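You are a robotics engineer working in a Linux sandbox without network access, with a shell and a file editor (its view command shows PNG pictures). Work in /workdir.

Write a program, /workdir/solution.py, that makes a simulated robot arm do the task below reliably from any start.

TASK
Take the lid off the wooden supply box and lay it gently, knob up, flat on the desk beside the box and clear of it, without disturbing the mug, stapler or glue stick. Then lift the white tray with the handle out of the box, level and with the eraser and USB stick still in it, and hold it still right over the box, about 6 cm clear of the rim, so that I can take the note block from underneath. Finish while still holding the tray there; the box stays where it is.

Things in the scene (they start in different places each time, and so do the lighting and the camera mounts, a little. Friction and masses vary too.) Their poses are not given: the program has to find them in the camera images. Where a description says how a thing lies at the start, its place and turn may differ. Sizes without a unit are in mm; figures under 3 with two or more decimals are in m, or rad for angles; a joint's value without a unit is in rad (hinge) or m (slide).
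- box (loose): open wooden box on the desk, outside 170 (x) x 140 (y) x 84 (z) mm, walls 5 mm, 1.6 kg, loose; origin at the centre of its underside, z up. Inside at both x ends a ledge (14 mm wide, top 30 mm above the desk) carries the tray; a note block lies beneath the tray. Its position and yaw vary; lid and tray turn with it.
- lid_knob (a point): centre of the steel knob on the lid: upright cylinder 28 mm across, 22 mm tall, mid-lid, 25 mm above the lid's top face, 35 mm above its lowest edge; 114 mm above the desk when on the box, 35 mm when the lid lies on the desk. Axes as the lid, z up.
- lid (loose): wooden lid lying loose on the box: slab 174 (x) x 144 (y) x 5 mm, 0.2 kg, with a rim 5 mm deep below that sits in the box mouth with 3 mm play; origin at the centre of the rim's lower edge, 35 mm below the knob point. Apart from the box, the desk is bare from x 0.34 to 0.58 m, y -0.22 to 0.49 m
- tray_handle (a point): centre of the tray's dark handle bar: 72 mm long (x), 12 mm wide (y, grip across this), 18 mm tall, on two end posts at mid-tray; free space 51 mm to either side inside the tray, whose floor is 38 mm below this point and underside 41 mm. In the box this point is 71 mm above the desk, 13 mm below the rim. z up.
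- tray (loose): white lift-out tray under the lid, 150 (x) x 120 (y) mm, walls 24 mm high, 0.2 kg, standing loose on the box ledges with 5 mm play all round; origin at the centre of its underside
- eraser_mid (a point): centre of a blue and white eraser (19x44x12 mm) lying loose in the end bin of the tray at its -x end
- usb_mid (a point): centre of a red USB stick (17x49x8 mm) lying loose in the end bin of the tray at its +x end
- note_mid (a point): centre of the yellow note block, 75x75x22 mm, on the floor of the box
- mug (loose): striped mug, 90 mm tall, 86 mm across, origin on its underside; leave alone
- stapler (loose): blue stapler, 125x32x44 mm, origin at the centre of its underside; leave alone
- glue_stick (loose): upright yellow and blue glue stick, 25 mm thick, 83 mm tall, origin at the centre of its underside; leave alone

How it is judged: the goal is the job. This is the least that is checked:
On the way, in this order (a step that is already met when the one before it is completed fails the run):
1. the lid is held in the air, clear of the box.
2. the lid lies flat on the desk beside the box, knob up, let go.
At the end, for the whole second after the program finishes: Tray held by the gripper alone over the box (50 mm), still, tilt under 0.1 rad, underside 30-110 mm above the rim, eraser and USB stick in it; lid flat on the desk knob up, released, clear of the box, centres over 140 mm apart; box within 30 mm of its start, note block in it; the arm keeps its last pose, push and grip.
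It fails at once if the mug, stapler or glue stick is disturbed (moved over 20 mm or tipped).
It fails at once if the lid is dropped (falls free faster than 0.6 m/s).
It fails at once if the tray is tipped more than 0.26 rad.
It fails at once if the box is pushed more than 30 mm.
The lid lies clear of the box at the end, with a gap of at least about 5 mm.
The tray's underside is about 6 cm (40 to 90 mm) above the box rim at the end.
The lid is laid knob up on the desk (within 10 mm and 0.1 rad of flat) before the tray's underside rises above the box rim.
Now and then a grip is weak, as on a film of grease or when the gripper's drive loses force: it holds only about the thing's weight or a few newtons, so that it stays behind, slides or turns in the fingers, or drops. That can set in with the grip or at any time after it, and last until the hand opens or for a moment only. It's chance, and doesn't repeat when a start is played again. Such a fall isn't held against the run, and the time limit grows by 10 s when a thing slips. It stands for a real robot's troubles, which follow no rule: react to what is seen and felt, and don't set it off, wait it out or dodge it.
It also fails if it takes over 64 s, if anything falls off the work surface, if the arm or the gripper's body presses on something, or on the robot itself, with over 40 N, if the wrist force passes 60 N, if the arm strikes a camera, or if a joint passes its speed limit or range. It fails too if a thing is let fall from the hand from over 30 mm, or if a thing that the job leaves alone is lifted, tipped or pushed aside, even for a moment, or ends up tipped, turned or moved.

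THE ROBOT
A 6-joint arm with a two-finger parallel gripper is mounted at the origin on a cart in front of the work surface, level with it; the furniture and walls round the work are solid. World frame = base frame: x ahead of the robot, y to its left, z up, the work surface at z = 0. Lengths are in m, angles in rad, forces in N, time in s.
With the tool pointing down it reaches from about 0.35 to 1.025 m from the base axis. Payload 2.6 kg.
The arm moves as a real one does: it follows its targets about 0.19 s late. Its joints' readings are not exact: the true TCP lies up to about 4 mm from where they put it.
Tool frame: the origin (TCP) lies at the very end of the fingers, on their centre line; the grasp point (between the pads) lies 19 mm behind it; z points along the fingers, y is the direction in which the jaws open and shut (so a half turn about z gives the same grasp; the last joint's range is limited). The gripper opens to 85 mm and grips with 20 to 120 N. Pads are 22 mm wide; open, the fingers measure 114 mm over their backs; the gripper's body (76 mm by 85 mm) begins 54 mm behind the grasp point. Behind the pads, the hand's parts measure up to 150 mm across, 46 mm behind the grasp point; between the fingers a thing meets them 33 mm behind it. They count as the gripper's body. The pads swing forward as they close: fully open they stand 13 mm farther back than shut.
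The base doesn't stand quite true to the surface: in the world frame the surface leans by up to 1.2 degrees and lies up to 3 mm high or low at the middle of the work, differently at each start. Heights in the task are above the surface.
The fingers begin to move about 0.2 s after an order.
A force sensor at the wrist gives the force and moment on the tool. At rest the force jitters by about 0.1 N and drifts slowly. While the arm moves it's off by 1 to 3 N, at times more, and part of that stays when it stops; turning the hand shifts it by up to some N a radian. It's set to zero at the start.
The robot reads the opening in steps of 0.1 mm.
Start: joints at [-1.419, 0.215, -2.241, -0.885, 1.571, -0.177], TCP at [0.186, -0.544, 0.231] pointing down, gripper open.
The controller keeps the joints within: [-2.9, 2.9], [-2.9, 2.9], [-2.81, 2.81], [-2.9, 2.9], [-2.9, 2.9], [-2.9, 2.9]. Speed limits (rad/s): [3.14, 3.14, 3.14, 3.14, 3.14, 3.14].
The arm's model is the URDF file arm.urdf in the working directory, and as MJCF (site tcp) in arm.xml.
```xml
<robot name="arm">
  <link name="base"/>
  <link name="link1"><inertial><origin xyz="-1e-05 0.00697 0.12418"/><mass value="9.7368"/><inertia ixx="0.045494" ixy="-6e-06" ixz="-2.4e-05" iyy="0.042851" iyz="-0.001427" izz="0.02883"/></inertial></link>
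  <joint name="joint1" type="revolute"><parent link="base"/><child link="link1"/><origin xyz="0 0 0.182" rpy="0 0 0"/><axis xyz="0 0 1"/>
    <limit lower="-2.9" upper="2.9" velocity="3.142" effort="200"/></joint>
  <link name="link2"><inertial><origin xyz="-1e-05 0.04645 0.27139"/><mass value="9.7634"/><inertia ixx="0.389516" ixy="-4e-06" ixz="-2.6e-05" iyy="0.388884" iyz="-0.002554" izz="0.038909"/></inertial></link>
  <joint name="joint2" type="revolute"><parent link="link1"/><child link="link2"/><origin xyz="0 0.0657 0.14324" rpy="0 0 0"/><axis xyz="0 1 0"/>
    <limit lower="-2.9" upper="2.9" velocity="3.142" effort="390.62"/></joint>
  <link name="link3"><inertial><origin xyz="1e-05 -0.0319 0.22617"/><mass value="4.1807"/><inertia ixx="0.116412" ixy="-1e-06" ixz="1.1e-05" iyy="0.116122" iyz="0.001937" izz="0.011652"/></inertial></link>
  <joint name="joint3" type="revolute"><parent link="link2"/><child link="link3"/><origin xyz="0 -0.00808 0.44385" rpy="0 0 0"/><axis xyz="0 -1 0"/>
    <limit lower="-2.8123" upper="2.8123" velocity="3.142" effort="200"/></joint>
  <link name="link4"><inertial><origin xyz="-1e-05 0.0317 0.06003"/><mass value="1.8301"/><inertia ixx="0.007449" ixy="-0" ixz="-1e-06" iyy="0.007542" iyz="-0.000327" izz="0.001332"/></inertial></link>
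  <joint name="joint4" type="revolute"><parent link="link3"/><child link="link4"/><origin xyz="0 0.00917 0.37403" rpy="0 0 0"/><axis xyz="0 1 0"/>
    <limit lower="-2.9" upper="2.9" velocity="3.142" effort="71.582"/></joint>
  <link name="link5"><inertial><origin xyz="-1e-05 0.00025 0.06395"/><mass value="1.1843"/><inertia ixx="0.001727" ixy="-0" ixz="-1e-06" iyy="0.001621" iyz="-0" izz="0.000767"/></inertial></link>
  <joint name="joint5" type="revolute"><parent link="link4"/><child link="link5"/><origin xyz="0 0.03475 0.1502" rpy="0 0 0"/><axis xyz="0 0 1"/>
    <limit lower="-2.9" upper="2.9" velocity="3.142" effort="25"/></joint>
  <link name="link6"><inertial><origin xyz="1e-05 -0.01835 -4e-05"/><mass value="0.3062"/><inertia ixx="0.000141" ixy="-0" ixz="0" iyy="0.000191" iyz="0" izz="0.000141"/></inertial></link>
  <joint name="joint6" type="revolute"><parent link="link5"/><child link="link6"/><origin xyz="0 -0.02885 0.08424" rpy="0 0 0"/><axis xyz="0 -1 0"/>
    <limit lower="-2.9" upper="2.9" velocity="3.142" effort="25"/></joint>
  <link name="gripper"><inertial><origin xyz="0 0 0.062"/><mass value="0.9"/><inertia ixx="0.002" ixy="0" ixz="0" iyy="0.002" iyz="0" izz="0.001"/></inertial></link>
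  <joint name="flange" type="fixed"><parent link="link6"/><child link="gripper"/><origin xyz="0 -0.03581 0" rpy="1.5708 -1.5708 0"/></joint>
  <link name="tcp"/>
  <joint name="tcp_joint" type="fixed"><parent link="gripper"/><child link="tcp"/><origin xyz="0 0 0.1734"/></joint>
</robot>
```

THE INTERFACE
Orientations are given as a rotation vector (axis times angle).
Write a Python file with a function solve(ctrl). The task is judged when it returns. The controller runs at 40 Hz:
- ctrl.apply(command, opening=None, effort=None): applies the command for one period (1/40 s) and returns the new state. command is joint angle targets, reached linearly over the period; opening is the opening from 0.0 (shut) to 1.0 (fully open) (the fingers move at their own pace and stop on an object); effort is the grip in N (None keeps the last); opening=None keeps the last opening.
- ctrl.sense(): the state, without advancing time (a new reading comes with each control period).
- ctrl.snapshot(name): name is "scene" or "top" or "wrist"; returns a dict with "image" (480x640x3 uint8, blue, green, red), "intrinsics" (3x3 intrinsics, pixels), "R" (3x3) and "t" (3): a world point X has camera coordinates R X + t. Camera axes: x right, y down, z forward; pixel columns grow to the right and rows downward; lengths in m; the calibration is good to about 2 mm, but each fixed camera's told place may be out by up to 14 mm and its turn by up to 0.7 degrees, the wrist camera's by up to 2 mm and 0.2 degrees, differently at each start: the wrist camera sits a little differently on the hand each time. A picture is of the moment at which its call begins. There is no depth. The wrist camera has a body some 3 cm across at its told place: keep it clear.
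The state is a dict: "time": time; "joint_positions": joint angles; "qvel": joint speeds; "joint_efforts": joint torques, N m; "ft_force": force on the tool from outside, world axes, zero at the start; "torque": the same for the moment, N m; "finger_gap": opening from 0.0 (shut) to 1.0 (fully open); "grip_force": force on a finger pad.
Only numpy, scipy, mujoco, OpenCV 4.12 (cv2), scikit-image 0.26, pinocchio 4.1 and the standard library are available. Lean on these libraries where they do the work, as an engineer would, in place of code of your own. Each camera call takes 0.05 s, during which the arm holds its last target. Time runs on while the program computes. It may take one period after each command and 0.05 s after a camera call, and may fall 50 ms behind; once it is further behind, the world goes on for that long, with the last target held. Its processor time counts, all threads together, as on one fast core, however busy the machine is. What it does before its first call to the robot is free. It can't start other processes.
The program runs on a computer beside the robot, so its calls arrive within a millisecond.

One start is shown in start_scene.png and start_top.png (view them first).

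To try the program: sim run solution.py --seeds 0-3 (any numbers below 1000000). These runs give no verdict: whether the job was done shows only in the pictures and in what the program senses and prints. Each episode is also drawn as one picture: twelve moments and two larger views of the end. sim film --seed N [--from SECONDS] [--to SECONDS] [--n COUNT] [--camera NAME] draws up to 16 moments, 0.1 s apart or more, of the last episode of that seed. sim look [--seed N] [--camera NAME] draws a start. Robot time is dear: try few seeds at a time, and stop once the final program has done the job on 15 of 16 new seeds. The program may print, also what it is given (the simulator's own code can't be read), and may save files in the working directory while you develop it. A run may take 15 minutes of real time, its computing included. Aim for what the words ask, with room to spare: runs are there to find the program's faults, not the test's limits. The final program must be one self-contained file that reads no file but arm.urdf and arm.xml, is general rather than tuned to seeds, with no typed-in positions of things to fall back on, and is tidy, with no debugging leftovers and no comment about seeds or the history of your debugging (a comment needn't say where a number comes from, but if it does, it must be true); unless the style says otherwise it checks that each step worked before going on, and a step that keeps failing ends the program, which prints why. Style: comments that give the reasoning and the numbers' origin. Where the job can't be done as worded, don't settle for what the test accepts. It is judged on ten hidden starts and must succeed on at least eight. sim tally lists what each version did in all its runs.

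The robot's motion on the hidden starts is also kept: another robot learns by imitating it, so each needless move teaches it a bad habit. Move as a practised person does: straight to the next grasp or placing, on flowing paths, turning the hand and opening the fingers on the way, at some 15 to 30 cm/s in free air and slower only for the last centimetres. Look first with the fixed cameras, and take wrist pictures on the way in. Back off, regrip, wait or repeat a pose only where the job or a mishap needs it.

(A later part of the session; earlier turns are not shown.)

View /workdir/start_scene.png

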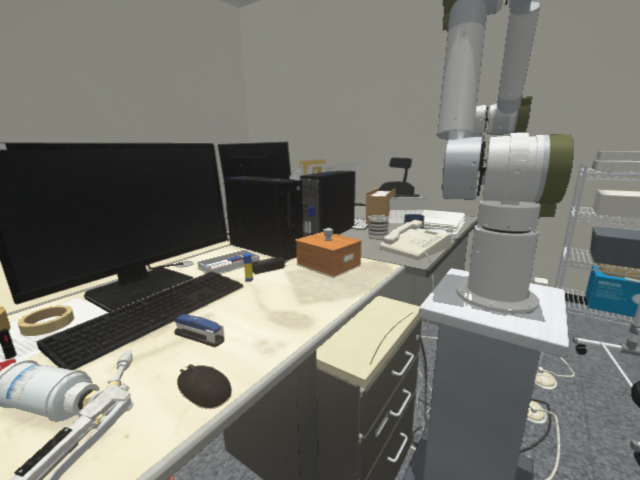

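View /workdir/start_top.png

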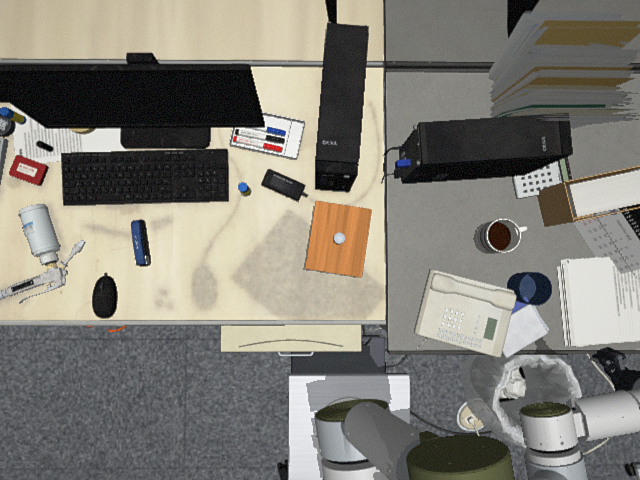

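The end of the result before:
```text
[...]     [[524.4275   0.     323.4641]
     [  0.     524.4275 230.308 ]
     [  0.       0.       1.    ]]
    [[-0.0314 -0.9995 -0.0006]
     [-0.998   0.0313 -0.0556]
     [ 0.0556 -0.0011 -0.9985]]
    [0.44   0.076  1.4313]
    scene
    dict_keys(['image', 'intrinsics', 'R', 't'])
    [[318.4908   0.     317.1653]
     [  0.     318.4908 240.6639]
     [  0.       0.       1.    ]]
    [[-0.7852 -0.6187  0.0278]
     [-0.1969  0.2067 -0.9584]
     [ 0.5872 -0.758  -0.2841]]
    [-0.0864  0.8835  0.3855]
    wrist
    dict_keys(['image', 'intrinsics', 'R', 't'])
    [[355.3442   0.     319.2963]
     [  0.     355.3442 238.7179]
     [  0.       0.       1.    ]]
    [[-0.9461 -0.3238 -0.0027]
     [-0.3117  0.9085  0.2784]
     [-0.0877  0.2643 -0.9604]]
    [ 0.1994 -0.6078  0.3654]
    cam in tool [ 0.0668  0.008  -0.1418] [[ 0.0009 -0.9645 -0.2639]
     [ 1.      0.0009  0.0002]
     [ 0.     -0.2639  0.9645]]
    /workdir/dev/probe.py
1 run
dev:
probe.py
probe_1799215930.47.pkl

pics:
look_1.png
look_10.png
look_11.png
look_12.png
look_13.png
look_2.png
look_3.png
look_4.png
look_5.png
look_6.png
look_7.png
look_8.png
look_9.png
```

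```bash
cd /workdir; cat > dev/geo.py <<'E'
import pickle,glob,numpy as np,cv2
np.set_printoptions(precision=3,suppress=True)
o=pickle.load(open(glob.glob('dev/probe_*.pkl')[0],'rb'))
def bp(c,u,v,z):
    R=c['R'];C=-R.T@c['t'];d=R.T@np.linalg.solve(c['intrinsics'],[u,v,1]);return C+d*(z-C[2])/d[2]
def pr(c,X):
    p=(np.array(X)@c['R'].T+c['t'])@c['intrinsics'].T;return p[:,:2]/p[:,2:]
out=[]
for n,(x0,y0) in (('top',(120,100)),('scene',(140,130))):
    c=o[n];im=cv2.resize(c['image'][y0:y0+240,x0:x0+320],None,fx=3,fy=3,interpolation=cv2.INTER_CUBIC)
    P=(pr(c,[[.34,-.22,0],[.58,-.22,0],[.58,.49,0],[.34,.49,0]])-[x0,y0])*3
    cv2.polylines(im,[P.astype(np.int32)],True,(0,0,255),1);out.append(im)
cv2.imwrite('m.png',np.hstack(out))
for u,v,z in [(315,187,0),(350,189,0),(353,240,.125),(386,250,0),(250,318,0),(245,188,.083)]: print(bp(o['top'],u,v,z))
for i in range(1,13):
    im=cv2.imread(f'pics/look_{i}.png');y=cv2.cvtColor(im,cv2.COLOR_BGR2YCrCb)[190:320,170:390];m=y[...,1]>155
    print(np.median(y[m],0),np.percentile(y[m][:,1],[5,95]),np.median(y[~m],0),np.median(cv2.cvtColor(im,cv2.COLOR_BGR2HSV)[190:320,170:390][m],0))
E
python3 dev/geo.py
```

View /workdir/m.png

```text
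[0.64  0.094 0.   ]
[ 0.631 -0.002  0.   ]
[0.486 0.002 0.125]
[ 0.461 -0.094  0.   ]
[0.288 0.281 0.   ]
[0.631 0.274 0.083]
[138. 170.  88.] [167. 173.] [219. 137. 107.] [ 13. 168. 197.]
[157. 169.  84.] [164. 171.] [228. 135. 112.] [ 14. 160. 214.]
[141. 163.  91.] [160. 166.] [224. 134. 116.] [ 14. 153. 190.]
[167. 169.  83.] [167. 171.] [235. 128. 118.] [ 14. 155. 226.]
[150. 171.  84.] [167. 173.] [236. 129. 116.] [ 14. 167. 210.]
[153. 162.  91.] [159. 166.] [209. 131. 117.] [ 14. 143. 202.]
[127. 162.  93.] [159. 166.] [199. 134. 114.] [ 14. 159. 176.]
[156. 173.  82.] [168. 175.] [227. 132. 110.] [ 13. 168. 220.]
[148. 167.  86.] [164. 171.] [223. 134. 114.] [ 14. 163. 204.]
[160. 170.  87.] [167. 172.] [215. 137. 111.] [ 13. 153. 220.]
[144. 165.  89.] [162. 168.] [211. 135. 114.] [ 14. 158. 197.]
[145. 166.  90.] [162. 169.] [228. 133. 116.] [ 14. 156. 197.]
```

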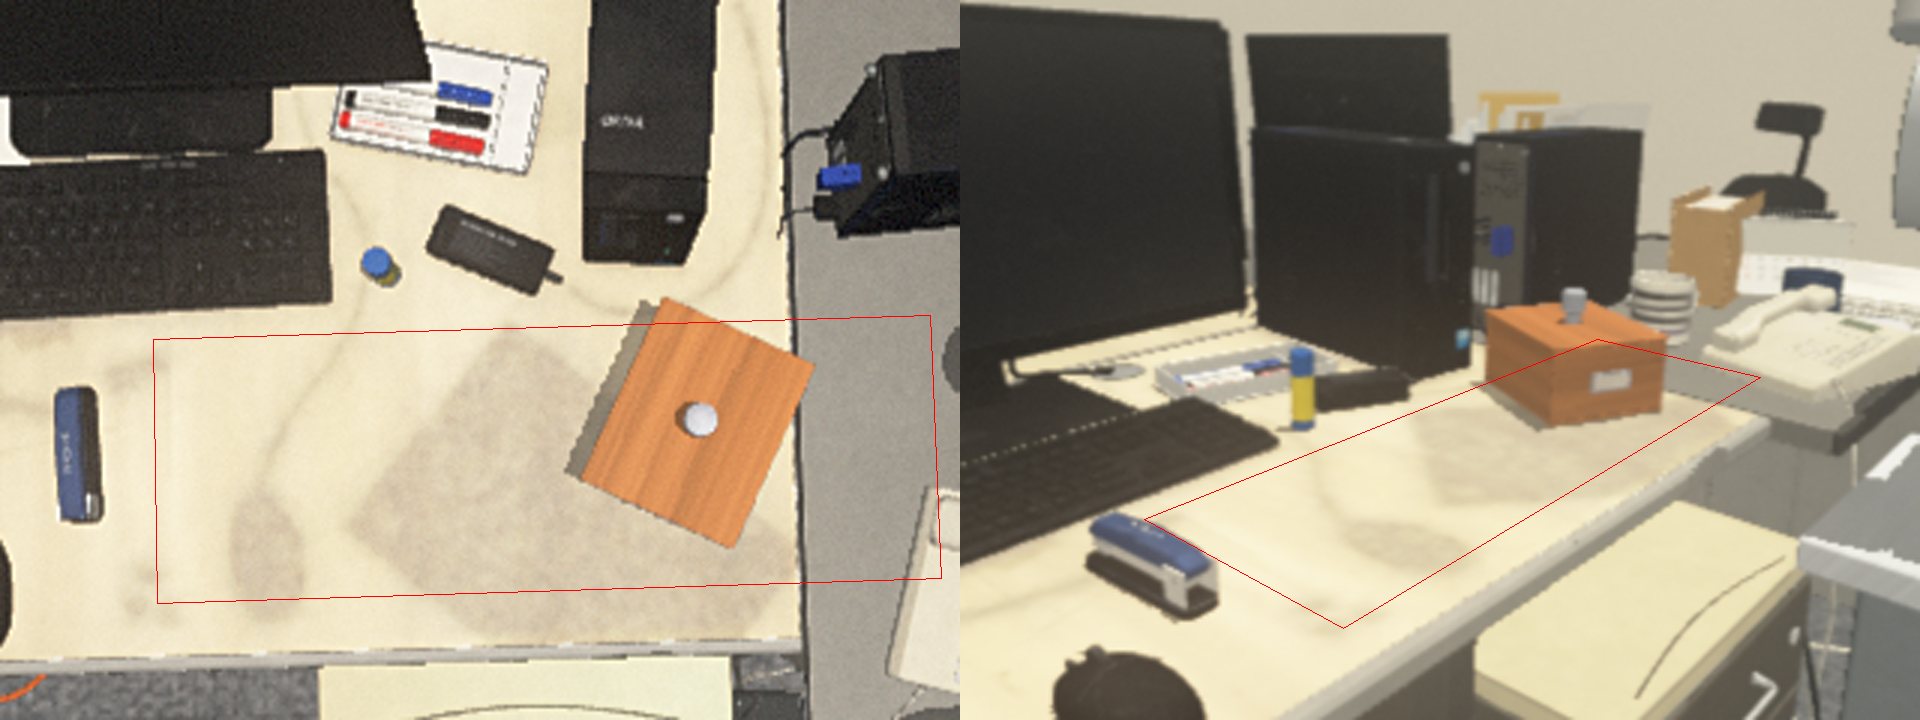

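```bash
cd /workdir; cat > dev/v0.py <<'E'
import cv2, mujoco, numpy as np, pickle, time
from scipy.optimize import least_squares
from scipy.spatial.transform import Rotation as Rot
DT=.025
FLIP=np.diag([1.,-1,-1])
def rot(p):
    return cv2.Rodrigues(np.array([p[4],p[5],0.]))[0]@cv2.Rodrigues(np.array([0,0.,p[3]]))[0]
def wrap(a,per): return (a+per/2)%per-per/2
class Arm:
    def __init__(s,ctrl):
        s.m=mujoco.MjModel.from_xml_path('arm.xml');s.d=mujoco.MjData(s.m);s.c=ctrl
        s.s=ctrl.sense();s.q=s.s['joint_positions'].copy();s.base=s.pose();s.goal=s.base.copy();s.mv=[];s.t=0;s.op=1;s.ef=40;s.log=[];s.pics=[]
    def fk(s,q):
        s.d.qpos[:]=q;mujoco.mj_kinematics(s.m,s.d);return s.d.site_xpos[0].copy(),s.d.site_xmat[0].reshape(3,3).copy()
    def pose(s):
        p,R=s.fk(s.s['joint_positions']);R=R@FLIP
        return np.r_[p,np.arctan2(R[1,0],R[0,0]),-R[1,2],R[0,2]]
    def ik(s,P):
        q=s.q.copy();Rg=rot(P)@FLIP;J=np.zeros((6,6))
        for _ in range(3):
            p,R=s.fk(q);mujoco.mj_comPos(s.m,s.d);mujoco.mj_jacSite(s.m,s.d,J[:3],J[3:],0)
            q+=np.linalg.solve(J,np.r_[P[:3]-p,Rot.from_matrix(Rg@R.T).as_rotvec()])
        return q
    def move(s,g,v,delay=0,ramp=.35):
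        d=np.array(g)-s.goal;T=max(np.linalg.norm(d[:3])/v,abs(d[3])/1.2,ramp)+ramp
        s.mv.append((s.t+delay,T,ramp,d));s.goal=np.array(g,float);return s.t+delay+T
    def step(s,k=1):
        s.t+=DT*k;P=s.base.copy()
        for t0,T,r,d in s.mv:
            f=lambda t:0 if t<0 else (t/2-r/2/np.pi*np.sin(np.pi*t/r) if t<r else t-r/2)
            P+=d*(f(s.t-t0)-f(s.t-t0-T+r))/(T-r)
        s.q=s.ik(P);s.s=s.c.apply(s.q,s.op,s.ef);s.P=P;s.log.append(dict(s.s,cmd=P,q=s.q,pose=s.pose()))
    def run(s,t):
        while s.t<t:s.step()
    def snap(s,n,tag):
        s.step(2);c=s.c.snapshot(n);s.pics.append(dict(c,tag=tag,name=n,fk=s.fk(s.s['joint_positions']),time=s.s['time']));s.step(2);return c
def solve(ctrl):
    a=Arm(ctrl)
    try: job(a)
    finally: pickle.dump((a.log,a.pics),open(f'/workdir/dev/d_{time.time():.1f}.pkl','wb'))
def bp(c,uv,z):
    R=c['R'];C=-R.T@c['t'];d=np.c_[uv,np.ones(len(uv))]@np.linalg.inv(c['intrinsics']).T@R;return C+d*((z-C[2])/d[:,2:])
def pr(c,X):
    p=(np.array(X)@c['R'].T+c['t'])@c['intrinsics'].T;return p[:,:2]/p[:,2:]
def job(a):
    np.set_printoptions(precision=4,suppress=True)
    c=a.snap('top','top');m=(cv2.cvtColor(c['image'],cv2.COLOR_BGR2YCrCb)[...,1]>151).astype(np.uint8)
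    k=max(cv2.findContours(m,0,1)[0],key=cv2.contourArea)[:,0]
    (x,y),(w,h),an=cv2.minAreaRect(bp(c,k,.089)[:,:2].astype(np.float32));yaw=np.radians(an)+(np.pi/2 if w<h else 0)
    yaw=wrap(yaw+.5,np.pi)-.5;print(x,y,w,h,yaw)
    a.run(a.move([x,y,.22,yaw,0,0],.28)-.5);a.snap('wrist','app1');a.run(a.t+.25);a.snap('wrist','app2');a.run(a.t+.8);c=a.snap('wrist','hover')
    Y=cv2.cvtColor(cv2.GaussianBlur(c['image'],(0,0),1),cv2.COLOR_BGR2YCrCb)
    k=max(cv2.findContours((Y[...,1]>150).astype(np.uint8),0,1)[0],key=cv2.contourArea)[:,0]
    k=k[cv2.erode(Y[...,0],np.ones((9,9)))[k[:,1],k[:,0]]>50]
    def res(p):
        L=(bp(c,k,p[2])-p[:3])@rot(np.r_[p,0,0]);return np.maximum(abs(L[:,0])-.087,abs(L[:,1])-.072)*1000
    p=least_squares(res,[x,y,.089,yaw],loss='soft_l1').x;p=least_squares(res,p,loss='cauchy').x;print(p,np.median(abs(res(p))),a.pose()-a.goal)
    e=a.pose()-a.goal
    x,y,z,yaw=p-e[:4];a.op=.7
    a.run(a.move([x,y,z+.06,yaw,0,0],.2));a.snap('wrist','low')
    a.run(a.move([x,y,z+.009,yaw,0,0],.1)+.3);a.snap('wrist','pre');a.op=0;a.run(a.t+1);a.snap('wrist','grip')
    a.run(a.move([x,y,z+.05,yaw,0,0],.1)+.3);a.snap('wrist','lift')
    y2=y+(.24 if y<.17 else -.24);yw=yaw-wrap(yaw,np.pi/2)
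    a.run(a.move([.46,y2,z+.05,yw,0,0],.25));a.snap('wrist','carry')
    a.run(a.move([.46,y2,.035,yw,0,0],.2)+.3);f0=a.s['ft_force'][2]
    t=a.move([.46,y2,.005,yw,0,0],.015,ramp=.1)
    while a.t<t and a.s['ft_force'][2]-f0<3:a.step()
    a.mv=[];a.base=a.P.copy();a.base[2]+=.002;a.goal=a.base.copy();a.run(a.t+.5);a.op=.6;a.run(a.t+.6);a.snap('wrist','rel');a.snap('top','toprel');a.snap('scene','scenerel')
    a.run(a.move([.46,y2,.14,yw,0,0],.25));a.snap('wrist','up')
    a.run(a.move([x,y,.14,yaw,0,0],.25)-.3);a.snap('wrist','t0');a.run(a.t+.6);a.snap('wrist','t1')
    a.run(a.move([x,y,z-.036,yaw,0,0],.1)+.3);a.snap('wrist','t2');a.op=0;a.ef=60;a.run(a.t+1);a.snap('wrist','t3')
    a.run(a.move([x,y,z-.036+.114,yaw,0,0],.1)+.6);a.snap('wrist','t4');a.snap('scene','sceneend')
E
sim run dev/v0.py --seeds 6-7; ls dev
```

```text
seed 6: ran (22.8 s)
  peaks (forces smoothed over 0.04 s; joint_speed as a share of its limit): {'wrist_N': 9.3, 'joint_speed': 0.27}
  printed:
    0.5241686701774597 0.026981398463249207 0.1429394632577896 0.1728023737668991 -0.1648450109439974
    [ 0.5249  0.0288  0.0848 -0.1515] 0.4696651759684839 [-0. -0. -0.  0.  0. -0.]
seed 7: ran (23.9 s)
  peaks (forces smoothed over 0.04 s; joint_speed as a share of its limit): {'wrist_N': 11.55, 'joint_speed': 0.34}
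  printed:
    0.4675838351249695 0.3332442045211792 0.17370015382766724 0.14337676763534546 0.6541576514573708
    [0.4677 0.3324 0.0867 0.6631] 0.41357085459571563 [-0.     -0.      0.     -0.0001  0.     -0.    ]
seed 6 drawn, picture: /workdir/pics/film_3_6.png
seed 7 drawn, picture: /workdir/pics/film_3_7.png
2 run
d_1799216245.8.pkl
d_1799216247.5.pkl
geo.py
probe.py
probe_1799215930.47.pkl
v0.py
```

```bash
cd /workdir; mv dev/d_1799216245.8.pkl dev/a6.pkl; mv dev/d_1799216247.5.pkl dev/a7.pkl; cat > dev/v.py <<'E'
import pickle,numpy as np,cv2
np.set_printoptions(precision=4,suppress=True,linewidth=160)
log,pics=pickle.load(open('dev/a7.pkl','rb'))
ims=[]
for c in pics:
    im=cv2.resize(c['image'],(480,360),interpolation=cv2.INTER_AREA);cv2.putText(im,c['tag'],(5,20),0,.7,(0,0,255),2);ims.append(im)
    if c['name']=='wrist':p,R=c['fk'];print(c['tag'],round(c['time'],2),R.T@(-c['R'].T@c['t']-p),(R.T@c['R'].T)[:,2])
ims=ims[1:]
while len(ims)%4:ims.append(ims[0]*0)
cv2.imwrite('m.png',np.vstack([np.hstack(ims[i:i+4]) for i in range(0,len(ims),4)]))
for l in log[:24:2]+log[24::6]: print('%.2f'%l['time'],l['cmd'][:3],((l['pose']-l['cmd'])[:3]*1000).round(1),l['ft_force'].round(1),l['torque'].round(2),round(l['finger_gap']*85,1),round(l['grip_force'],1))
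E
python3 dev/v.py; python3 -c "import matplotlib"
```

View /workdir/m.png

```text
app1 3.27 [ 0.067   0.0079 -0.1425] [-0.2627  0.0004  0.9649]
app2 3.65 [ 0.067   0.0079 -0.1425] [-0.2627  0.0005  0.9649]
hover 4.55 [ 0.067   0.0079 -0.1425] [-0.2627  0.0004  0.9649]
low 5.38 [ 0.067   0.0079 -0.1425] [-0.2627  0.0004  0.9649]
pre 6.65 [ 0.067   0.0079 -0.1425] [-0.2627  0.0004  0.9649]
grip 7.75 [ 0.067   0.0079 -0.1425] [-0.2627  0.0004  0.9649]
lift 8.93 [ 0.067   0.0079 -0.1425] [-0.2627  0.0005  0.9649]
carry 10.35 [ 0.067   0.0079 -0.1425] [-0.2627  0.0004  0.9649]
rel 14.43 [ 0.067   0.0079 -0.1425] [-0.2627  0.0004  0.9649]
up 15.6 [ 0.067   0.0079 -0.1425] [-0.2627  0.0004  0.9649]
t0 16.73 [ 0.067   0.0079 -0.1425] [-0.2627  0.0004  0.9649]
t1 17.45 [ 0.067   0.0079 -0.1425] [-0.2627  0.0004  0.9649]
t2 19.1 [ 0.067   0.0079 -0.1425] [-0.2627  0.0004  0.9649]
t3 20.23 [ 0.067   0.0079 -0.1425] [-0.2627  0.0005  0.9649]
t4 22.43 [ 0.067   0.0079 -0.1425] [-0.2627  0.0004  0.9649]
0.03 [ 0.1856 -0.543   0.2301] [ 0. -0.  0.] [ 0.   0.2 -0. ] [-0.01  0.01 -0.01] 85.0 0.0
0.12 [ 0.1856 -0.543   0.2301] [-0.  -0.1  0. ] [ 0.   0.  -0.1] [ 0.   -0.01 -0.01] 85.0 0.0
0.17 [ 0.1859 -0.5423  0.2301] [-0.2 -0.8  0. ] [-0.1 -0.   0. ] [-0.    0.01  0.  ] 85.0 0.0
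0.23 [ 0.1867 -0.5397  0.2301] [-1.1 -3.3  0.1] [-0.  0.  0.] [-0.    0.01 -0.01] 85.0 0.0
0.28 [ 0.1883 -0.5345  0.2301] [-2.8 -8.5  0.2] [-0.1 -0.1 -0.3] [-0.01 -0.    0.  ] 85.0 0.0
0.33 [ 0.191  -0.5264  0.23  ] [ -5.4 -16.6   1.2] [-0.1 -0.8 -0.7] [-0.03  0.02  0.  ] 85.0 0.0
0.38 [ 0.1944 -0.5156  0.2298] [ -8.4 -26.    2.4] [-0.5 -2.   0.8] [-0.14  0.04 -0.  ] 85.0 0.0
0.42 [ 0.1985 -0.503   0.2297] [-10.9 -33.1   2. ] [-0.4 -1.7 -0.1] [-0.09  0.03 -0.01] 85.0 0.0
0.47 [ 0.2028 -0.4897  0.2295] [-12.9 -38.2   1.1] [-1.1 -0.4 -0.5] [-0.06  0.03 -0.02] 85.0 0.0
0.53 [ 0.2071 -0.4764  0.2294] [-14.  -41.7   0.8] [-0.4 -1.  -0.1] [-0.04  0.01  0.  ] 85.0 0.0
0.57 [ 0.2113 -0.463   0.2292] [-14.6 -44.2   1.1] [-0.7 -0.7  0.3] [-0.05  0.01  0.  ] 85.0 0.0
0.62 [ 0.2156 -0.4497  0.2291] [-14.9 -45.8   1.4] [-0.5 -0.5 -1.2] [-0.03  0.03 -0.01] 85.0 0.0
0.68 [ 0.2199 -0.4364  0.2289] [-15.  -46.7   1.6] [-0.9  0.4 -0.7] [-0.01  0.01  0.01] 85.0 0.0
0.82 [ 0.2328 -0.3964  0.2285] [-14.9 -47.7   2.1] [0.1 0.2 0.4] [ 0.   -0.01  0.  ] 85.0 0.0
0.97 [ 0.2457 -0.3564  0.228 ] [-14.8 -48.    2.4] [-0.5 -0.4  0. ] [0.   0.02 0.02] 85.0 0.0
1.12 [ 0.2585 -0.3165  0.2275] [-14.5 -48.5   3.1] [ 0.1  0.4 -0.9] [0.02 0.02 0.01] 85.0 0.0
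1.27 [ 0.2714 -0.2765  0.2271] [-13.7 -49.9   4.8] [0.2 0.6 0.3] [0.01 0.   0.  ] 85.0 0.0
1.43 [ 0.2842 -0.2365  0.2266] [-13.6 -49.8   4.8] [-0.2 -0.4 -0.7] [0.03 0.01 0.01] 85.0 0.0
1.57 [ 0.2971 -0.1965  0.2261] [-13.3 -49.7   4.8] [-0.6 -0.9  0. ] [0.02 0.03 0.02] 85.0 0.0
1.73 [ 0.31   -0.1565  0.2257] [-13.  -49.7   4.9] [-1.4 -0.5  1. ] [0.   0.02 0.  ] 85.0 0.0
1.88 [ 0.3228 -0.1166  0.2252] [-12.7 -49.7   5. ] [-1.4  0.3 -0.9] [0.03 0.05 0.01] 85.0 0.0
2.02 [ 0.3357 -0.0766  0.2247] [-12.4 -49.7   5. ] [-0.   0.3 -0.1] [0.02 0.03 0.02] 85.0 0.0
2.17 [ 0.3486 -0.0366  0.2243] [-12.9 -49.2   5.1] [-1.3  0.2 -0.4] [-0.01  0.04  0.01] 85.0 0.0
2.33 [0.3614 0.0034 0.2238] [-16.  -47.6   2.6] [-1.8  1.3 -0.7] [0.03 0.08 0.01] 85.0 0.0
2.48 [0.3743 0.0433 0.2234] [-15.9 -48.    3. ] [-1.1  0.8  0.6] [0.02 0.04 0.02] 85.0 0.0
2.62 [0.3872 0.0833 0.2229] [-16.  -48.3   3.2] [-1.4 -0.3  0.6] [0.02 0.03 0.03] 85.0 0.0
2.77 [0.4    0.1233 0.2224] [-16.  -48.6   3.4] [-0.7  0.3  0.1] [0.03 0.04 0.04] 85.0 0.0
2.92 [0.4129 0.1633 0.222 ] [-16.  -48.8   3.5] [-2.7  0.4  0. ] [0.03 0.05 0.01] 85.0 0.0
3.08 [0.4258 0.2033 0.2215] [-16.  -49.    3.6] [-0.8  0.2 -1. ] [0.02 0.03 0.02] 85.0 0.0
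3.23 [0.4386 0.2432 0.221 ] [-16.  -49.1   3.6] [-2.1  0.1  0.3] [-0.    0.05  0.02] 85.0 0.0
3.42 [0.4557 0.2965 0.2204] [-14.1 -48.9   5.4] [-2.4 -0.8  1.1] [-0.09  0.03  0.03] 85.0 0.0
3.58 [0.4654 0.3263 0.2201] [-11.3 -39.1   5.1] [-2.3  2.1 -0.6] [0.04 0.04 0.03] 85.0 0.0
3.77 [0.4676 0.3332 0.22  ] [-2.6 -9.9  4.1] [-1.8  1.1 -0.1] [0.07 0.02 0.03] 85.0 0.0
3.92 [0.4676 0.3332 0.22  ] [-0.9 -2.6  1.8] [-2.6  0.   0.1] [0.   0.05 0.02] 85.0 0.0
4.08 [0.4676 0.3332 0.22  ] [-0.2 -1.   0.8] [-2.1  0.4 -0. ] [0.03 0.04 0.04] 85.0 0.0
4.22 [0.4676 0.3332 0.22  ] [-0.  -0.5  0.3] [-2.1  0.1 -0. ] [0.02 0.05 0.04] 85.0 0.0
4.38 [0.4676 0.3332 0.22  ] [ 0.  -0.2  0.1] [-2.1  0.   0.1] [0.01 0.04 0.02] 85.0 0.0
4.53 [0.4676 0.3332 0.22  ] [-0.  -0.1  0. ] [-2.   0.1 -0. ] [0.02 0.04 0.03] 85.0 0.0
4.72 [0.4676 0.3332 0.2187] [-0.   0.   1.3] [-2.1  0.3  0.2] [0.01 0.03 0.03] 85.0 0.0
4.88 [0.4676 0.3331 0.2037] [-0.   0.3 14.3] [-2.8 -0.1  0.1] [0.   0.09 0.04] 79.5 0.0
5.03 [0.4677 0.3327 0.1751] [ 2.8  2.1 32.3] [-2.   0.8  1.3] [0.05 0.05 0.04] 60.0 0.0
5.17 [0.4677 0.3325 0.1522] [ 2.   1.8 28.5] [-1.7 -0.7 -0.4] [0.01 0.06 0.02] 59.5 0.0
5.33 [0.4677 0.3324 0.1467] [ 0.8  1.2 10.2] [-2.6  0.2 -1. ] [0.01 0.05 0.03] 59.5 0.0
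5.53 [0.4677 0.3324 0.1464] [0.6 1.2 1.7] [-2.1  0.5 -0.1] [0.02 0.04 0.04] 59.5 0.0
5.67 [0.4677 0.3324 0.1405] [0.6 1.2 7. ] [-2.1  0.2  0.2] [-0.    0.04  0.03] 59.5 0.0
5.83 [0.4677 0.3324 0.1267] [ 0.5  1.2 15.1] [-2.8  0.   0.8] [0.01 0.05 0.04] 59.5 0.0
5.97 [0.4677 0.3324 0.1117] [-0.1  0.9 16.9] [-2.4 -0.2  0.1] [0.   0.04 0.04] 59.5 0.0
6.12 [0.4677 0.3324 0.0994] [-0.4  0.7 14.1] [-2.2  0.3 -0.4] [0.02 0.03 0.02] 59.5 0.0
6.28 [0.4677 0.3324 0.0957] [-0.8  0.4  5.4] [-2.4  0.6  0.2] [0.03 0.03 0.03] 59.5 0.0
6.42 [0.4677 0.3324 0.0957] [-0.3  0.2  0.8] [-2.2  0.4  0.1] [0.01 0.06 0.03] 59.5 0.0
6.58 [0.4677 0.3324 0.0957] [0.2 0.2 0.6] [-2.   0.3  0.3] [0.01 0.05 0.02] 59.5 0.0
6.78 [0.4677 0.3324 0.0957] [0.2 0.1 0.4] [-2.1  0.1  0.3] [0.02 0.04 0.02] 59.5 0.0
6.92 [0.4677 0.3324 0.0957] [0.1 0.  0.2] [-2.   0.1  0.4] [0.01 0.04 0.03] 59.5 0.0
7.08 [0.4677 0.3324 0.0957] [0.  0.  0.1] [-1.8  0.2  0.3] [0.02 0.03 0.03] 38.9 0.0
7.22 [0.4677 0.3324 0.0957] [0.3 0.  0.3] [-2.4 -0.6  4. ] [-0.18  0.09  0.02] 26.6 39.8
7.38 [0.4677 0.3324 0.0957] [0.3 0.  0.3] [-2.2  0.   2.1] [-0.06  0.06  0.03] 26.6 39.6
7.53 [0.4677 0.3324 0.0957] [0.3 0.  0.3] [-2.1  0.1  2. ] [-0.09  0.06  0.02] 26.6 39.6
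7.67 [0.4677 0.3324 0.0957] [0.3 0.  0.3] [-1.9 -0.2  2.1] [-0.08  0.06  0.02] 26.6 39.6
7.88 [0.4677 0.3324 0.0958] [0.2 0.  0.2] [-2.1 -0.2  2.1] [-0.1   0.04  0.01] 26.6 39.6
8.03 [0.4677 0.3324 0.1003] [ 0.3  0.  -4.3] [-2.1 -0.2  2.2] [-0.09  0.05  0.03] 26.6 39.6
8.18 [0.4677 0.3324 0.1132] [ -1.7  -1.  -16.9] [-2.9 -0.2 -3. ] [-0.01  0.05  0.03] 26.6 39.4
8.32 [0.4677 0.3324 0.1277] [ -1.9  -0.9 -19. ] [-1.8  0.3 -1.9] [0.03 0.   0.01] 26.6 39.4
8.47 [0.4677 0.3324 0.1358] [ -2.4  -1.1 -12.5] [-2.6  0.5 -1.7] [0.01 0.06 0.04] 26.6 39.4
8.62 [0.4677 0.3324 0.1367] [-0.5 -0.2 -2.8] [-1.9  0.5 -0.9] [0.02 0.03 0.02] 26.6 39.4
8.78 [0.4677 0.3324 0.1367] [-0.6 -0.3 -1. ] [-2.1  0.2 -1.8] [0.01 0.03 0.03] 26.6 39.4
8.93 [0.4677 0.3324 0.1367] [-0.5 -0.2 -0.7] [-2.2  0.3 -1.9] [0.01 0.05 0.03] 26.6 39.4
9.12 [0.4676 0.3293 0.1367] [-0.1  3.  -0.3] [-2.   0.4 -2. ] [-0.    0.05  0.03] 26.6 39.4
9.28 [0.4669 0.3067 0.1367] [ 2.6 22.5  1. ] [-1.3  1.8 -1.6] [ 0.16 -0.06  0.06] 26.6 39.4
9.43 [0.4657 0.2699 0.1367] [ 2.1 38.4  0.2] [-2.4  1.  -2. ] [0.09 0.05 0.02] 26.6 39.4
9.57 [0.4645 0.2325 0.1367] [ 2.4 42.3  0.1] [-1.7  1.5 -1.9] [0.03 0.03 0.02] 26.6 39.4
9.72 [0.4633 0.195  0.1367] [ 2.8 43.1  0.4] [-1.8  0.4 -1.7] [0.03 0.04 0.02] 26.6 39.4
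9.88 [0.4621 0.1575 0.1367] [ 2.9 43.2  0.6] [-1.   0.8 -1.6] [0.02 0.03 0.04] 26.6 39.4
10.03 [0.4609 0.1205 0.1367] [ 3.  42.8  0.7] [-1.8  1.7 -1.9] [0.04 0.03 0.02] 26.6 39.4
10.18 [0.4601 0.0963 0.1367] [ 2.6 30.7  0.8] [-1.5 -0.2 -2. ] [-0.05  0.03  0.02] 26.6 39.4
10.32 [0.46   0.0924 0.1367] [1.7 9.6 0.8] [-1.7 -0.5 -2. ] [-0.1   0.03  0.02] 26.6 39.4
10.53 [0.46   0.0924 0.1354] [0.6 1.1 1.8] [-1.4  0.5 -1.7] [0.02 0.03 0.01] 26.6 39.4
10.68 [0.46   0.0924 0.1204] [ 2.2  0.8 18. ] [-1.5  1.   0.3] [0.03 0.02 0.03] 26.6 39.4
10.82 [0.46   0.0924 0.0917] [ 3.   0.7 33.7] [-1.5  1.1 -0.2] [0.03 0.05 0.03] 26.6 39.4
10.97 [0.46   0.0924 0.0618] [ 3.2  0.6 37.5] [-0.9  0.9 -2. ] [0.03 0.03 0.03] 26.6 39.4
11.12 [0.46   0.0924 0.0398] [ 1.6  0.5 29.4] [-1.6  1.2 -2.7] [0.02 0.01 0.03] 26.6 39.4
11.28 [0.46   0.0924 0.035 ] [-1.9  0.4 10.2] [-1.4  0.6 -2.1] [0.02 0.03 0.  ] 26.6 39.4
11.43 [0.46   0.0924 0.035 ] [-1.4  0.4  2.1] [-1.3  0.4 -2. ] [0.01 0.01 0.  ] 26.6 39.4
11.57 [0.46   0.0924 0.035 ] [-0.   0.3  1.3] [-1.1  0.4 -1.8] [0.01 0.01 0.01] 26.6 39.4
11.72 [0.46   0.0924 0.0339] [0.2 0.1 2. ] [-1.3  0.2 -1.7] [0.02 0.03 0.  ] 26.6 39.4
11.88 [0.46   0.0924 0.0316] [0.3 0.1 2.8] [-1.5  0.7 -1.7] [0.02 0.02 0.01] 26.6 39.4
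12.03 [0.46   0.0924 0.0294] [0.1 0.  2.7] [-1.1  0.7 -1.6] [ 0.02  0.02 -0.  ] 26.6 39.4
12.18 [0.46   0.0924 0.0271] [0.  0.  2.6] [-1.4  0.5 -1.8] [0.01 0.03 0.02] 26.6 39.4
12.32 [0.46   0.0924 0.0249] [0.  0.  2.6] [-1.2  0.6 -1.7] [0.   0.02 0.02] 26.6 39.4
12.47 [0.46   0.0924 0.0226] [0.  0.  2.6] [-1.7  0.4 -1.4] [0.02 0.04 0.02] 26.6 39.4
12.62 [0.46   0.0924 0.0204] [0.  0.  2.6] [-1.2  1.2 -1.5] [0.02 0.01 0.02] 26.6 39.4
12.78 [0.46   0.0924 0.0181] [0.  0.  2.6] [-1.3  0.8 -1.5] [0.02 0.03 0.03] 26.6 39.4
12.93 [0.46   0.0924 0.0159] [0.  0.  2.6] [-1.4  0.9 -1.5] [0.03 0.02 0.04] 26.6 39.4
13.07 [0.46   0.0924 0.0136] [0.  0.  2.6] [-1.3  0.7 -1.5] [0.05 0.01 0.01] 26.6 39.4
13.22 [0.46   0.0924 0.0114] [0.  0.  2.6] [-1.5  0.6 -1.4] [0.03 0.03 0.01] 26.6 39.4
13.38 [0.46   0.0924 0.0122] [0.9 0.1 0.7] [-4.9 -0.4 12.6] [0.25 0.8  0.03] 26.6 40.9
13.53 [0.46   0.0924 0.0122] [1.  0.1 0.7] [-4.5  0.1 10.8] [0.29 0.69 0.05] 26.6 40.8
13.68 [0.46   0.0924 0.0122] [1.  0.1 0.7] [-4.4 -0.1 11. ] [0.27 0.7  0.06] 26.6 40.8
13.82 [0.46   0.0924 0.0122] [1.  0.1 0.7] [-4.4 -0.  10.9] [0.27 0.71 0.07] 26.6 40.8
13.97 [0.46   0.0924 0.0122] [1.  0.1 0.7] [-4.5  0.1 11. ] [0.27 0.68 0.07] 26.6 40.8
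14.12 [0.46   0.0924 0.0122] [0.8 0.  0.3] [-1.1  0.8  0.5] [0.03 0.01 0.02] 43.6 0.0
14.28 [0.46   0.0924 0.0122] [ 0.8 -0.   0.3] [-1.4  0.4  0.6] [0.01 0.01 0.03] 51.0 0.0
14.43 [0.46   0.0924 0.0122] [0.7 0.  0.2] [-1.3  0.5  0.4] [0.04 0.03 0.02] 51.0 0.0
14.72 [0.46   0.0924 0.0123] [-0.1  0.  -0.5] [-1.6  0.5  0. ] [0.02 0.02 0.02] 51.0 0.0
14.88 [0.46   0.0924 0.0202] [-0.5  0.  -8.9] [-1.3  0.5  0.4] [0.02 0.03 0.03] 51.0 0.0
15.03 [0.46   0.0924 0.0498] [  0.1  -0.1 -32.2] [-1.1  0.7 -0.8] [ 0.03 -0.01  0.04] 51.0 0.0
15.18 [0.46   0.0924 0.0873] [  0.6  -0.1 -44.1] [-0.8  1.1 -1.2] [0.01 0.04 0.02] 51.0 0.0
15.32 [0.46   0.0924 0.1224] [  1.7  -0.1 -43.3] [-0.7  0.2  0. ] [0.02 0.01 0.01] 51.0 0.0
15.47 [0.46   0.0924 0.139 ] [  0.3   0.1 -25.3] [-1.3  1.3  0.4] [0.01 0.03 0.02] 51.0 0.0
15.68 [0.46   0.0924 0.14  ] [-1.3  0.1 -4.2] [-1.6  0.6  0.4] [0.01 0.04 0.01] 51.0 0.0
15.82 [0.4602 0.0976 0.14  ] [-1.7 -5.1 -2.2] [-1.6  0.6 -0.1] [0.03 0.04 0.03] 51.0 0.0
15.97 [0.461  0.1239 0.14  ] [ -1.4 -27.1  -1.5] [-2.1 -0.3  0. ] [-0.07  0.02  0.01] 51.0 0.0
16.12 [0.4622 0.1611 0.14  ] [ -0.4 -41.2   1.2] [-1.3  0.4  0.1] [-0.02  0.05  0.02] 51.0 0.0
16.27 [0.4634 0.1986 0.14  ] [  0.3 -44.6   2.6] [-1.2  0.8 -0.5] [0.   0.04 0.03] 51.0 0.0
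16.43 [0.4646 0.2361 0.14  ] [  0.2 -45.2   2.6] [-1.1 -0.2  0.3] [0.01 0.02 0.02] 51.0 0.0
16.57 [0.4658 0.2736 0.14  ] [  0.2 -45.3   2.5] [-1.5  0.3  0.4] [0.01 0.05 0.04] 51.0 0.0
16.73 [0.4672 0.3149 0.14  ] [ -0.  -49.2   2.3] [-1.2  0.7  0.3] [-0.    0.06  0.03] 51.0 0.0
16.93 [0.4677 0.332  0.14  ] [  0.6 -21.6   2.3] [-2.3  1.4 -0.2] [0.08 0.02 0.02] 51.0 0.0
17.07 [0.4677 0.3324 0.14  ] [ 0.4 -5.6  1.3] [-1.7  1.1 -0.1] [0.04 0.05 0.03] 51.0 0.0
17.23 [0.4677 0.3324 0.14  ] [ 0.  -1.7  0.3] [-2.2  0.5  0.3] [0.   0.05 0.03] 51.0 0.0
17.38 [0.4677 0.3324 0.14  ] [ 0.1 -0.8  0.1] [-2.2  0.1  0.1] [-0.    0.04  0.01] 51.0 0.0
17.57 [0.4677 0.3324 0.1399] [ 0.1 -0.3  0.1] [-2.   0.1  0.1] [0.02 0.05 0.02] 51.0 0.0
17.73 [0.4677 0.3324 0.1354] [-0.1 -0.2  4.2] [-2.2  0.1  0.3] [0.02 0.03 0.03] 51.0 0.0
17.88 [0.4677 0.3324 0.1225] [ 0.1  0.1 12.5] [-2.4  0.2 -0.3] [-0.    0.06  0.04] 51.0 0.0
18.02 [0.4677 0.3324 0.1075] [ 2.3  1.1 17.7] [-1.4  0.1  1.1] [0.02 0.01 0.03] 51.0 0.0
18.18 [0.4677 0.3324 0.0925] [ 0.9  0.4 17. ] [-2.   0.2 -0.3] [-0.01  0.05  0.03] 51.0 0.0
18.32 [0.4677 0.3324 0.0775] [ 1.   0.5 17.1] [-2.5  0.4  0.3] [0.01 0.05 0.03] 51.0 0.0
18.48 [0.4677 0.3324 0.0626] [ 1.   0.5 16.8] [-2.6  0.5  0.2] [0.01 0.04 0.03] 51.0 0.0
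18.62 [0.4677 0.3324 0.0525] [ 0.1  0.  11.7] [-1.7  0.3 -0.6] [0.02 0.05 0.03] 51.0 0.0
18.77 [0.4677 0.3324 0.0507] [-1.  -0.5  2.9] [-1.9  0.2 -0.5] [0.01 0.05 0.03] 51.0 0.0
18.93 [0.4677 0.3324 0.0507] [-0.9 -0.4  0.2] [-2.1  0.2  0.3] [0.03 0.04 0.06] 51.0 0.0
19.07 [0.4677 0.3324 0.0507] [-0.6 -0.3  0.1] [-2.2  0.1 -0.1] [0.   0.04 0.04] 51.0 0.0
19.27 [0.4677 0.3324 0.0507] [-0.7 -0.3 -0.1] [-2.1 -0.1  0.1] [0.01 0.04 0.04] 51.0 0.0
19.43 [0.4677 0.3324 0.0507] [-0.3 -0.1 -0. ] [-2.1  0.  -0.4] [0.01 0.03 0.02] 45.1 0.0
19.57 [0.4677 0.3324 0.0507] [-0.1 -0.  -0. ] [-1.9  0.2 -0.2] [0.   0.04 0.03] 22.9 0.0
19.73 [0.4677 0.3324 0.0507] [0.  0.1 0.1] [-3.3 -0.   3. ] [-0.    0.32  0.01] 11.2 61.0
19.88 [0.4677 0.3324 0.0507] [0.  0.1 0.1] [-2.1  0.1  0.5] [0.04 0.14 0.  ] 11.2 60.7
20.02 [0.4677 0.3324 0.0507] [0.  0.1 0.1] [-2.5  0.2  0.6] [0.05 0.15 0.03] 11.2 60.7
20.18 [0.4677 0.3324 0.0507] [0.  0.1 0.1] [-2.3  0.1  0.7] [0.06 0.15 0.03] 11.2 60.7
20.38 [0.4677 0.3324 0.051 ] [ 0.   0.1 -0.2] [-2.3  0.1  0.7] [0.05 0.15 0.02] 11.2 60.7
20.52 [0.4677 0.3324 0.0569] [ 0.   0.1 -6.1] [-2.4  0.2  0.7] [0.05 0.15 0.02] 11.2 60.7
20.68 [0.4677 0.3324 0.0707] [ -1.   -0.5 -17.5] [-2.6 -0.1 -4.1] [-0.    0.1   0.02] 11.2 60.2
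20.82 [0.4677 0.3324 0.0857] [  1.5   0.7 -17.2] [-1.6  0.6 -2.4] [0.04 0.03 0.02] 11.2 60.1
20.98 [0.4677 0.3324 0.1007] [  1.6   0.8 -16.3] [-1.8  0.2 -2.4] [0.03 0.05 0.05] 11.2 60.2
21.12 [0.4677 0.3324 0.1157] [  0.8   0.4 -16.7] [-1.6  0.6 -2.5] [0.04 0.03 0.02] 11.2 60.2
21.27 [0.4677 0.3324 0.1307] [ -0.6  -0.3 -17.4] [-1.9  0.1 -3.1] [0.01 0.03 0.03] 11.2 60.2
21.43 [0.4677 0.3324 0.1457] [ -2.8  -1.3 -18.8] [-2.5  0.  -2.8] [0.01 0.06 0.04] 11.2 60.2
21.57 [0.4677 0.3324 0.1592] [ -2.9  -1.3 -17.3] [-2.   0.4 -3.1] [0.02 0.02 0.04] 11.2 60.2
21.73 [0.4677 0.3324 0.1645] [-2.2 -0.9 -8.9] [-2.  -0.5 -2.5] [0.02 0.06 0.02] 11.2 60.2
21.88 [0.4677 0.3324 0.1647] [-0.8 -0.3 -1.9] [-1.9  0.3 -2.1] [ 0.03 -0.    0.02] 11.2 60.2
22.02 [0.4677 0.3324 0.1647] [-0.8 -0.3 -1.1] [-2.   0.4 -2.7] [0.04 0.04 0.02] 11.2 60.2
22.18 [0.4677 0.3324 0.1647] [-0.5 -0.2 -0.7] [-2.   0.4 -3. ] [0.02 0.03 0.03] 11.2 60.2
22.32 [0.4677 0.3324 0.1647] [-0.2 -0.1 -0.4] [-2.   0.1 -2.8] [0.02 0.03 0.03] 11.2 60.2
22.52 [0.4677 0.3324 0.1647] [-0.1 -0.  -0.1] [-2.1  0.1 -2.6] [0.01 0.02 0.05] 11.2 60.2
Traceback (most recent call last):
  File "<string>", line 1, in <module>
    import matplotlib
ModuleNotFoundError: No module named 'matplotlib'
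```

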